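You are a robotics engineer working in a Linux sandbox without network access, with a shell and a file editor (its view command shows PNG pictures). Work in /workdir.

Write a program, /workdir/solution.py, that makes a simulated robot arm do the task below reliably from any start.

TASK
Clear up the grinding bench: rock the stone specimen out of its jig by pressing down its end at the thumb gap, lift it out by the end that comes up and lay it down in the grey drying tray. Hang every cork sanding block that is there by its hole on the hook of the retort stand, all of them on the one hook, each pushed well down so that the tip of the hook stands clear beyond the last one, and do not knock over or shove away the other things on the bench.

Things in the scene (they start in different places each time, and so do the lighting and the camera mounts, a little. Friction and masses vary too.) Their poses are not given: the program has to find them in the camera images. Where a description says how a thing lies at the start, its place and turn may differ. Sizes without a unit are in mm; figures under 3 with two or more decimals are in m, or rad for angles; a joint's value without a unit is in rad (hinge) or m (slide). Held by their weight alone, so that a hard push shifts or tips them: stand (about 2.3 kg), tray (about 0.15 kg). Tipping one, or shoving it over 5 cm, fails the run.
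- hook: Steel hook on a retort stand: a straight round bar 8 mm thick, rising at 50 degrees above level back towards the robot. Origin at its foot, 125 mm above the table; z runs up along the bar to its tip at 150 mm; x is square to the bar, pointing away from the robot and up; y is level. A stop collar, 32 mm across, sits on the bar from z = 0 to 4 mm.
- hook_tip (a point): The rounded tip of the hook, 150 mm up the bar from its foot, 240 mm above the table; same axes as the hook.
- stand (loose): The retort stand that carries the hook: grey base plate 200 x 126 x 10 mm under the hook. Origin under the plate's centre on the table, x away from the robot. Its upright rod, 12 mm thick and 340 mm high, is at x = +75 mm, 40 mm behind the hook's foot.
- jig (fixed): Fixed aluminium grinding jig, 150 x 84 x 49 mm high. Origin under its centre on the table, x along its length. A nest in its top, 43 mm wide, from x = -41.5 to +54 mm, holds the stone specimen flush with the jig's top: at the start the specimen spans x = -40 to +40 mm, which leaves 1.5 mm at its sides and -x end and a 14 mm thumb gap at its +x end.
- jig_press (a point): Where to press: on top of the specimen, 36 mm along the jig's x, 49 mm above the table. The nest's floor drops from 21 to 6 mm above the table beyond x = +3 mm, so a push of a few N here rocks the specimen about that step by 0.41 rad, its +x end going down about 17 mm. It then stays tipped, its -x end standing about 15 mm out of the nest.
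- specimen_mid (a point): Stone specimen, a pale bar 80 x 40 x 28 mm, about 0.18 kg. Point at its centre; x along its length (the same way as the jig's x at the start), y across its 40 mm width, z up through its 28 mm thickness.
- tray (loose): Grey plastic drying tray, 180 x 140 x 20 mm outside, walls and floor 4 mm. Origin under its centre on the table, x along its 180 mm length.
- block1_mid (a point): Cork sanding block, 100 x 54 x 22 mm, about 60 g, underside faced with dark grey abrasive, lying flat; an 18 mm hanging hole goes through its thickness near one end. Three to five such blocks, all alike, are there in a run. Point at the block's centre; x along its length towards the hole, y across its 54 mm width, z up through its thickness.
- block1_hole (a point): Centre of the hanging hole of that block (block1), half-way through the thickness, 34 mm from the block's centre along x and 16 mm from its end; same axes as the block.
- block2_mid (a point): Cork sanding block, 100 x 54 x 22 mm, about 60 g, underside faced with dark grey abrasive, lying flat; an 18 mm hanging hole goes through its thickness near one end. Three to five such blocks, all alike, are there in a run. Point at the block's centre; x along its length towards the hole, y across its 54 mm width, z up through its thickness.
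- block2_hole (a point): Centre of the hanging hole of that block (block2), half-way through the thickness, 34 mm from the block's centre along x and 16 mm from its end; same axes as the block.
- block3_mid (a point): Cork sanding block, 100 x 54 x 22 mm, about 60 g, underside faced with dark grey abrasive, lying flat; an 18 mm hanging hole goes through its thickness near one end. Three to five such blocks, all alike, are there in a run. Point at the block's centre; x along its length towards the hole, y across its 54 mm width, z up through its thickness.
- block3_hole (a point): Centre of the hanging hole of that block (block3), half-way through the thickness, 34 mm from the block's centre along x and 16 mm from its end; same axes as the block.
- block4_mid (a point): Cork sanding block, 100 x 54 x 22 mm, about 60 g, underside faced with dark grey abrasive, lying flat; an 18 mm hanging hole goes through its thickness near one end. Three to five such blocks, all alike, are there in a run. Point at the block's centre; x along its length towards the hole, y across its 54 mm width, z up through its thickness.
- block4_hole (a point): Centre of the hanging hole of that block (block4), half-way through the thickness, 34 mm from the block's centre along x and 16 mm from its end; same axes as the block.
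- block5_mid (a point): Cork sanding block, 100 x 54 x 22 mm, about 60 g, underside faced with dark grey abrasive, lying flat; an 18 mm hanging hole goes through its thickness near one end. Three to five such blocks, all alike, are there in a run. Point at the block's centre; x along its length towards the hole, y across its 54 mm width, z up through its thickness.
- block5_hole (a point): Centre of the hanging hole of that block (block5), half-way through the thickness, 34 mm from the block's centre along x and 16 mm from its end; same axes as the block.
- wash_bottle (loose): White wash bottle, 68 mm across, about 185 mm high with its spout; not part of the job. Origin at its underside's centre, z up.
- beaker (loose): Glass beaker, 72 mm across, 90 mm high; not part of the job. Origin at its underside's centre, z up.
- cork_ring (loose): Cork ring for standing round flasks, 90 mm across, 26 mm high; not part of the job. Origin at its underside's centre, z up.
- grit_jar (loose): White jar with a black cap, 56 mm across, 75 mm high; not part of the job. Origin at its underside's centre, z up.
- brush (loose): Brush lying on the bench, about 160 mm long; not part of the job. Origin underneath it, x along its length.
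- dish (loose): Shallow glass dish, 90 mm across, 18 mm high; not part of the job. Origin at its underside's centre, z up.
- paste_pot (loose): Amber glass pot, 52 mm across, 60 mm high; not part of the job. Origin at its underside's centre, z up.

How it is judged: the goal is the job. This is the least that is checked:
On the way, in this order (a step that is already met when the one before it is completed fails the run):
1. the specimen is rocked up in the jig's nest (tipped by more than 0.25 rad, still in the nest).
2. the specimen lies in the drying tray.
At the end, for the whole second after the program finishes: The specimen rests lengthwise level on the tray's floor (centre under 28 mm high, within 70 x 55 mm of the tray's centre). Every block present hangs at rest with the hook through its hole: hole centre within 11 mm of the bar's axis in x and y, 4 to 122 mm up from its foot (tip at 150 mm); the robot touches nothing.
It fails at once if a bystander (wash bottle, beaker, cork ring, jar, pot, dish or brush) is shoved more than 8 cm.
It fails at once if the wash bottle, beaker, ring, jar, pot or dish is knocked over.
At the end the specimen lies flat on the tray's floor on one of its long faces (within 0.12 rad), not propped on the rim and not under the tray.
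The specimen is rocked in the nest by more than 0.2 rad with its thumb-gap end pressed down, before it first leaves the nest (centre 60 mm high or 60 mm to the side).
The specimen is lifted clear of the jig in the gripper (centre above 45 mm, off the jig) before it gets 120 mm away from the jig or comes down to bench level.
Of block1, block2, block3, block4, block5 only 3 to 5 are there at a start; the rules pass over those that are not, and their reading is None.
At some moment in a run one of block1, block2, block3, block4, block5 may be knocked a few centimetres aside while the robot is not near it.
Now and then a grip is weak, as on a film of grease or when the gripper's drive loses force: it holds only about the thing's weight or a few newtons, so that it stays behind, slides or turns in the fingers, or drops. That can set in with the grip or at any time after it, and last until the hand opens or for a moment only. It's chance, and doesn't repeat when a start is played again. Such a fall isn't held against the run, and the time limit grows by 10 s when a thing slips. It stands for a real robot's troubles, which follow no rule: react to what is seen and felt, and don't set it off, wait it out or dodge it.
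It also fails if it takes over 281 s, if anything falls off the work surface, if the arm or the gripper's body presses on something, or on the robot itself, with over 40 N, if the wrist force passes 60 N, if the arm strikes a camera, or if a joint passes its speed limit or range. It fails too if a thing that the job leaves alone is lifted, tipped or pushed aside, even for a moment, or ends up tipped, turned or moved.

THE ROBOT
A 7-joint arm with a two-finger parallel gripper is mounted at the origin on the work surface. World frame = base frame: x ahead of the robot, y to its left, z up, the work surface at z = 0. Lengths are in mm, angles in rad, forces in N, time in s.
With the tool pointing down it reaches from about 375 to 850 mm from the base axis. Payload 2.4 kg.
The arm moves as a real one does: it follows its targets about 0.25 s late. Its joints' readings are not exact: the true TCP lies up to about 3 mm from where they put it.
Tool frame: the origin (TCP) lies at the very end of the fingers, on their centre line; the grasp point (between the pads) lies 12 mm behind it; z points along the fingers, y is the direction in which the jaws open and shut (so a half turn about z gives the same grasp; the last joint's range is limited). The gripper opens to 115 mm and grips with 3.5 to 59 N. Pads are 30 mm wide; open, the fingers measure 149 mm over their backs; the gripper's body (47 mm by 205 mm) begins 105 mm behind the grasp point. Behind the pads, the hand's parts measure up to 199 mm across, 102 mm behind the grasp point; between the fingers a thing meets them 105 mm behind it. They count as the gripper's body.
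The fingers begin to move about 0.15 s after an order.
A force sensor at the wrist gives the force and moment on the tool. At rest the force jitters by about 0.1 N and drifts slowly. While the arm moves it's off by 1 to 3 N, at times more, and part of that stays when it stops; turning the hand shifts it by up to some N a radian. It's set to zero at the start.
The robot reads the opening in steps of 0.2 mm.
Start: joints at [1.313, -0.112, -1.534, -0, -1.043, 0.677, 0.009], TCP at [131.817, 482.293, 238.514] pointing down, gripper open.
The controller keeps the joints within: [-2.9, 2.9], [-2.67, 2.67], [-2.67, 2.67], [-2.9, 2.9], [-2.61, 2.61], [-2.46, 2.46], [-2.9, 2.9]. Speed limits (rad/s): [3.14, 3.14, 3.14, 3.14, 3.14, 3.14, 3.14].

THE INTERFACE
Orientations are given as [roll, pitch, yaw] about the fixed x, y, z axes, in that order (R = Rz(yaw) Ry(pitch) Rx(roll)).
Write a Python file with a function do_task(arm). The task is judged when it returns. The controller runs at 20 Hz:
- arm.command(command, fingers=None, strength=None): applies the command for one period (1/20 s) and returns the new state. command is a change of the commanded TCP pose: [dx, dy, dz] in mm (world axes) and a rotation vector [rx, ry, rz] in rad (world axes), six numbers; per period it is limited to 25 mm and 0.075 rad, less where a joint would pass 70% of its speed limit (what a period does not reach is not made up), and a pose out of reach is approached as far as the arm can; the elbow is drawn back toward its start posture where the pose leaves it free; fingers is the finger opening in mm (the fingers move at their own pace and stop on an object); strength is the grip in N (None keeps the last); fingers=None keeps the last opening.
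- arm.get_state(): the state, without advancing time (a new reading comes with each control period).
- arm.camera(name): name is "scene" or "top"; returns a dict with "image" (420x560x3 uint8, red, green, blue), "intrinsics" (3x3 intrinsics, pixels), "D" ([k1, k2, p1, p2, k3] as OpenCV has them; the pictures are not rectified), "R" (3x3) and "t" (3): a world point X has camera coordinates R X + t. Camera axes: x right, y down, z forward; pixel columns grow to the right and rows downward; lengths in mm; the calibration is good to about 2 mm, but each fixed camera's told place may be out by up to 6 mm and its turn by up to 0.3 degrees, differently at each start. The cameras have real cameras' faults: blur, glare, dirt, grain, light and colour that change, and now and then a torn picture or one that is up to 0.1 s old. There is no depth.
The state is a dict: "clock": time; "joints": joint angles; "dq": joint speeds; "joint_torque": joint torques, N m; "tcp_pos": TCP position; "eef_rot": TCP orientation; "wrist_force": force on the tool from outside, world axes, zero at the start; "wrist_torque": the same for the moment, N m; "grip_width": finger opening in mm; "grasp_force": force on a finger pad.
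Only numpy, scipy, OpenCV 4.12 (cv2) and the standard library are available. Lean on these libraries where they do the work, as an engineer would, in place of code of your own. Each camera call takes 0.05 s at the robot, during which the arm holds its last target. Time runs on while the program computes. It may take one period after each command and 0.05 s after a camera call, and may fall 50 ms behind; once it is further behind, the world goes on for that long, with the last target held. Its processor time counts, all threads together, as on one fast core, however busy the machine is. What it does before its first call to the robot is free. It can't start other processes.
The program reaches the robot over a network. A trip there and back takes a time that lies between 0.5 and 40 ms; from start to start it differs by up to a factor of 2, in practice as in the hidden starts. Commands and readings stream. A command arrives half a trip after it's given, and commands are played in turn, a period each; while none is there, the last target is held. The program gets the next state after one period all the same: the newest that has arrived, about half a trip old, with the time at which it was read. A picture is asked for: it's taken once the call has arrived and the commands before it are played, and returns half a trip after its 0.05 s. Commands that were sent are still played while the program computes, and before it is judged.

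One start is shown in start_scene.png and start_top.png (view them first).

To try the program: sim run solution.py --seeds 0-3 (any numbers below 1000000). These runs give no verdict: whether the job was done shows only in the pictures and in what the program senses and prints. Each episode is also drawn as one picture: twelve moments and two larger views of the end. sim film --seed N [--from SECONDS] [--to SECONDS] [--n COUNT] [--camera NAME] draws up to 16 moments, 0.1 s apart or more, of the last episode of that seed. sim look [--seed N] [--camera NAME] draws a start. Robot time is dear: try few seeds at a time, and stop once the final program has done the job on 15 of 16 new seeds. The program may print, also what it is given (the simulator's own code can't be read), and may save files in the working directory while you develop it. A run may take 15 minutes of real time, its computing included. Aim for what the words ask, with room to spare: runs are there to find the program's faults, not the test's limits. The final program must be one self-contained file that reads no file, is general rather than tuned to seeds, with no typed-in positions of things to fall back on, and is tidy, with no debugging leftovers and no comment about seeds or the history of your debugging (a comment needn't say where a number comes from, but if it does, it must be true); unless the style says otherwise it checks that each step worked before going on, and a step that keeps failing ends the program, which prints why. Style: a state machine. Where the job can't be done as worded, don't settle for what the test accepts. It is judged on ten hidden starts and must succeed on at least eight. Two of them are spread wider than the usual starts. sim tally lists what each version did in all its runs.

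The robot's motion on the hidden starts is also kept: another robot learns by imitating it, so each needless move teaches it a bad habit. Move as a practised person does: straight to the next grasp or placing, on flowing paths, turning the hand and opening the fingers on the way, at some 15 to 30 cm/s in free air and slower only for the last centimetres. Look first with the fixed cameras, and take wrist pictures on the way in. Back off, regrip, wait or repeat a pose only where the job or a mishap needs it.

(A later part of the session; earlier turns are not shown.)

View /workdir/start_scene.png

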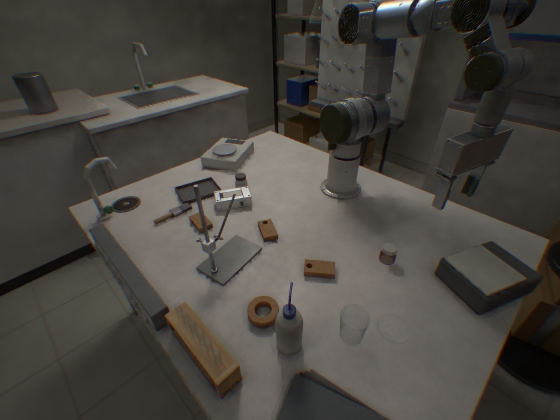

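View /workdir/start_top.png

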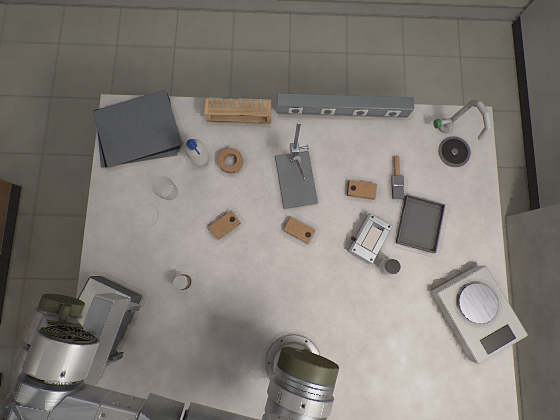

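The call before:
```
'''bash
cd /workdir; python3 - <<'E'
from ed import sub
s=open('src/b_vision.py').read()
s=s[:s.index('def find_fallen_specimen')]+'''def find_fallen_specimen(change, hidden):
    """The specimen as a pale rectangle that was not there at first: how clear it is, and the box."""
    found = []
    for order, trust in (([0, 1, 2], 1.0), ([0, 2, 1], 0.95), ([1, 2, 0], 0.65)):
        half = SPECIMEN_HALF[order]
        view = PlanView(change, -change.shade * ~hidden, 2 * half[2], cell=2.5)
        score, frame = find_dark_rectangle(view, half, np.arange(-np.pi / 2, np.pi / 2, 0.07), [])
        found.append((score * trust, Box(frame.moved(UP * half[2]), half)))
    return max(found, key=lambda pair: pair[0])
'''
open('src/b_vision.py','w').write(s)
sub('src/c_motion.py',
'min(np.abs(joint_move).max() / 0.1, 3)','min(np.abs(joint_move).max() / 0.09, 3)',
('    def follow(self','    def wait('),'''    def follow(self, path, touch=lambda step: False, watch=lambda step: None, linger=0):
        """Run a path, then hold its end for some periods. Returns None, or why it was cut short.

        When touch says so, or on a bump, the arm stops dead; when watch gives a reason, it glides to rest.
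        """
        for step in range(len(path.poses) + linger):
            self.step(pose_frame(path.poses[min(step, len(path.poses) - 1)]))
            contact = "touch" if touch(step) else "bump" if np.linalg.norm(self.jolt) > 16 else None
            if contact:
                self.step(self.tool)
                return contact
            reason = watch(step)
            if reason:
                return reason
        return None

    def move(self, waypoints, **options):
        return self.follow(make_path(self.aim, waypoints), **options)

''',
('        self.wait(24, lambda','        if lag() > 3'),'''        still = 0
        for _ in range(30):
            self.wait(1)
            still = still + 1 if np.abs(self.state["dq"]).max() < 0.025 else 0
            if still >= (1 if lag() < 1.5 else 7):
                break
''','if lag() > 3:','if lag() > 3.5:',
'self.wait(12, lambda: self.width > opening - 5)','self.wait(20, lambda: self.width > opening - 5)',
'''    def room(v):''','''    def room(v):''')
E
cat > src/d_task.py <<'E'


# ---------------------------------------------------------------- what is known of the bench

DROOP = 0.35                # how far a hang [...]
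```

View /workdir/pics/a.png

```text
0 survey 0.92 3 ['1:0.48/0.61'] | 0 o74 r50,29 | 0 o74 r38,24 | 0 o74 r11,11 
1 survey 0.83 5 [] | 0 o74 r50,39 | 0 o74 r13,34 | 0 o74 r38,29 | 0 o74 r37,31 | 0 o74 r19,18 
2 survey 1.13 4 ['1:0.56/0.00', '1:0.52/0.00', '1:0.70/0.00', '1:0.71/0.59'] | 0 o74 r50,32 | 0 o74 r24,25 | 2 o66 r14,15 | 6 o74 r14,11 
3 survey 0.96 5 ['1:0.61/0.57'] | 1 o66 r50,38 | 0 o74 r30,36 | 0 o74 r28,28 | 0 o74 r24,19 | 4 o67 r15,12 
4 survey 0.90 5 ['1:0.40/0.25', '1:0.59/0.63'] | 0 o72 r50,41 | 0 o74 r28,37 | 0 o74 r33,26 | 0 o74 r39,25 | 0 o74 r12,15 
5 survey 0.70 4 ['1:0.59/0.61'] | 0 o74 r50,28 | 0 o74 r18,25 | 0 o74 r33,19 | 0 o69 r10,16 
6 survey 0.76 3 ['1:0.65/0.57'] | 0 o74 r50,32 | 0 o74 r38,31 | 0 o74 r38,26 
7 survey 0.77 5 [] | 0 o74 r47,28 | 0 o70 r37,41 | 0 o74 r28,29 | 0 o74 r31,24 | 0 o74 r22,19 
8 survey 0.72 3 ['1:0.69/0.64'] | 0 o74 r50,23 | 0 o74 r39,33 | 0 o74 r16,33 
9 survey 0.69 4 ['1:0.59/0.55'] | 0 o74 r50,34 | 0 o74 r38,34 | 0 o74 r14,27 | 0 o74 r11,10 
10 survey 0.68 3 ['1:0.50/0.41'] | 0 o74 r50,25 | 0 o74 r12,11 | 0 o74 r10,15 
11 survey 0.82 4 ['1:0.58/0.63'] | 0 o66 r50,39 | 0 o74 r38,21 | 0 o74 r31,18 | 0 o74 r13,13 
12 survey 0.69 3 [] | 0 o74 r39,16 | 0 o74 r35,35 | 0 o74 r10,19 
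13 survey 0.86 4 [] | 8 o74 r18,11 | 0 o74 r30,30 | 0 o74 r36,16 | 0 o74 r13,13 
14 survey 0.69 5 [] | 0 o74 r50,36 | 0 o74 r23,24 | 0 o74 r21,16 | 0 o74 r38,29 | 0 o74 r14,30 
15 survey 0.81 5 ['1:0.62/0.52'] | 0 o71 r21,15 | 0 o74 r36,35 | 0 o74 r32,33 | 0 o74 r25,17 | 0 o74 r14,17 
16 survey 0.81 5 ['1:0.56/0.54'] | 0 o74 r50,41 | 0 o68 r29,37 | 0 o74 r20,29 | 0 o74 r39,23 | 7 o74 r12,12 
17 survey 0.79 5 [] | 0 o74 r50,41 | 0 o74 r20,38 | 0 o74 r37,34 | 0 o74 r25,20 | 0 o74 r15,25 
18 survey 0.78 4 ['1:0.44/0.30', '1:0.43/0.31'] | 0 o74 r12,16 | 0 o74 r37,22 | 0 o74 r29,16 | 0 o72 r11,13 
19 survey 0.73 4 [] | 0 o74 r50,39 | 0 o74 r25,35 | 0 o74 r18,20 | 0 o74 r17,11 
20 survey 0.81 4 ['1:0.41/0.30', '1:0.41/0.24', '1:0.62/0.00', '1:0.64/0.61'] | 0 o74 r50,34 | 0 o74 r38,33 | 0 o74 r38,31 | 0 o74 r19,16 
21 survey 0.57 3 [] | 0 o69 r50,39 | 0 o74 r38,29 | 0 o74 r13,17 
22 survey 0.64 3 ['1:0.63/0.53'] | 0 o73 r50,34 | 0 o74 r10,21 | 0 o74 r35,16 
23 survey 0.74 5 ['1:0.72/0.00'] | 0 o74 r50,31 | 0 o74 r24,29 | 0 o74 r31,11 | 0 o68 r15,17 | 0 o71 r12,14 
24 survey 0.64 3 ['1:0.63/0.63'] | 0 o74 r50,24 | 3 o66 r28,11 | 0 o74 r15,11 
25 survey 0.61 3 [] | 0 o74 r50,37 | 0 o74 r24,22 | 0 o74 r12,17 
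26 survey 0.70 3 ['1:0.61/0.61'] | 0 o74 r50,22 | 0 o74 r11,10 | 0 o74 r22,21 
27 survey 0.92 5 ['1:0.47/0.23', '1:0.70/0.00', '1:0.48/0.23', '1:0.75/0.61', '1:0.47/0.23'] | 2 o66 r22,16 | 0 o74 r15,35 | 0 o74 r38,33 | 0 o74 r12,20 | 0 o74 r11,11 
28 survey 0.67 4 ['1:0.53/0.37'] | 0 o74 r50,40 | 0 o74 r38,34 | 0 o74 r38,19 | 0 o74 r13,16 
29 survey 0.69 3 ['1:0.60/0.62'] | 0 o74 r50,33 | 0 o72 r23,16 | 0 o74 r15,11 
30 survey 0.71 3 ['1:0.56/0.56'] | 0 o74 r50,39 | 0 o74 r20,34 | 0 o74 r14,28 
31 survey 0.87 4 ['1:0.49/0.25', '1:0.49/0.25', '1:0.66/0.60', '1:0.47/0.27'] | 0 o74 r50,35 | 0 o74 r37,37 | 0 o74 r38,24 | 0 o74 r32,20 
32 survey 0.82 4 ['1:0.75/0.00', '1:0.54/0.00', '1:0.59/0.60'] | 0 o74 r50,36 | 0 o74 r22,35 | 0 o74 r34,21 | 0 o74 r19,14 
33 survey 0.89 5 [] | 0 o74 r50,40 | 0 o74 r22,29 | 0 o68 r28,16 | 0 o74 r13,21 | 0 o74 r21,20 
34 survey 0.73 4 ['1:0.47/0.00', '1:0.63/0.00'] | 0 o74 r50,27 | 0 o74 r38,33 | 0 o71 r38,29 | 0 o74 r13,16 
35 survey 0.71 4 ['1:0.72/0.00'] | 0 o74 r50,35 | 0 o74 r13,24 | 0 o74 r25,14 | 0 o74 r14,14 
36 survey 0.80 4 ['1:0.60/0.60'] | 0 o67 r19,23 | 4 o66 r31,38 | 0 o74 r35,36 | 8 o74 r27,27 
37 survey 0.83 5 ['1:0.59/0.61', '1:0.41/0.31'] | 0 o74 r50,34 | 0 o74 r38,37 | 0 o74 r29,22 | 0 o74 r27,23 | 0 o74 r26,33 
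38 survey 0.74 5 [] | 0 o74 r50,39 | 0 o74 r15,34 | 0 o74 r38,16 | 0 o70 r12,18 | 0 o74 r34,14 
39 survey 0.72 4 [] | 0 o74 r50,41 | 0 o74 r24,39 | 0 o71 r32,28 | 1 o66 r20,21 
40 survey 0.94 5 ['1:0.74/0.00', '1:0.65/0.60'] | 0 o74 r50,22 | 2 o74 r19,18 | 0 o74 r43,34 | 3 o71 r37,27 | 0 o74 r12,10 
41 survey 0.82 5 ['1:0.64/0.00'] | 0 o74 r23,17 | 0 o74 r30,37 | 0 o74 r36,35 | 0 o74 r29,31 | 0 o74 r36,33 
42 survey 0.83 4 ['1:0.51/0.40'] | 0 o74 r50,32 | 0 o74 r19,32 | 7 o74 r10,20 | 0 o74 r21,12 
43 survey 0.83 4 ['1:0.62/0.60'] | 0 o74 r10,21 | 0 o74 r24,34 | 0 o66 r10,30 | 0 o74 r12,17 
44 survey 0.67 3 ['1:0.51/0.00'] | 0 o74 r50,24 | 0 o74 r12,29 | 0 o74 r28,22 
45 survey 0.72 5 [] | 0 o74 r50,35 | 0 o74 r33,21 | 0 o74 r17,23 | 0 o74 r29,21 | 0 o74 r17,10 
46 survey 0.75 3 ['1:0.60/0.00', '1:0.64/0.00', '1:0.65/0.00'] | 0 o74 r50,35 | 0 o74 r13,19 | 0 o74 r33,16 
47 survey 0.69 3 ['1:0.64/0.61'] | 0 o74 r50,39 | 0 o74 r39,40 | 0 o69 r27,31
```

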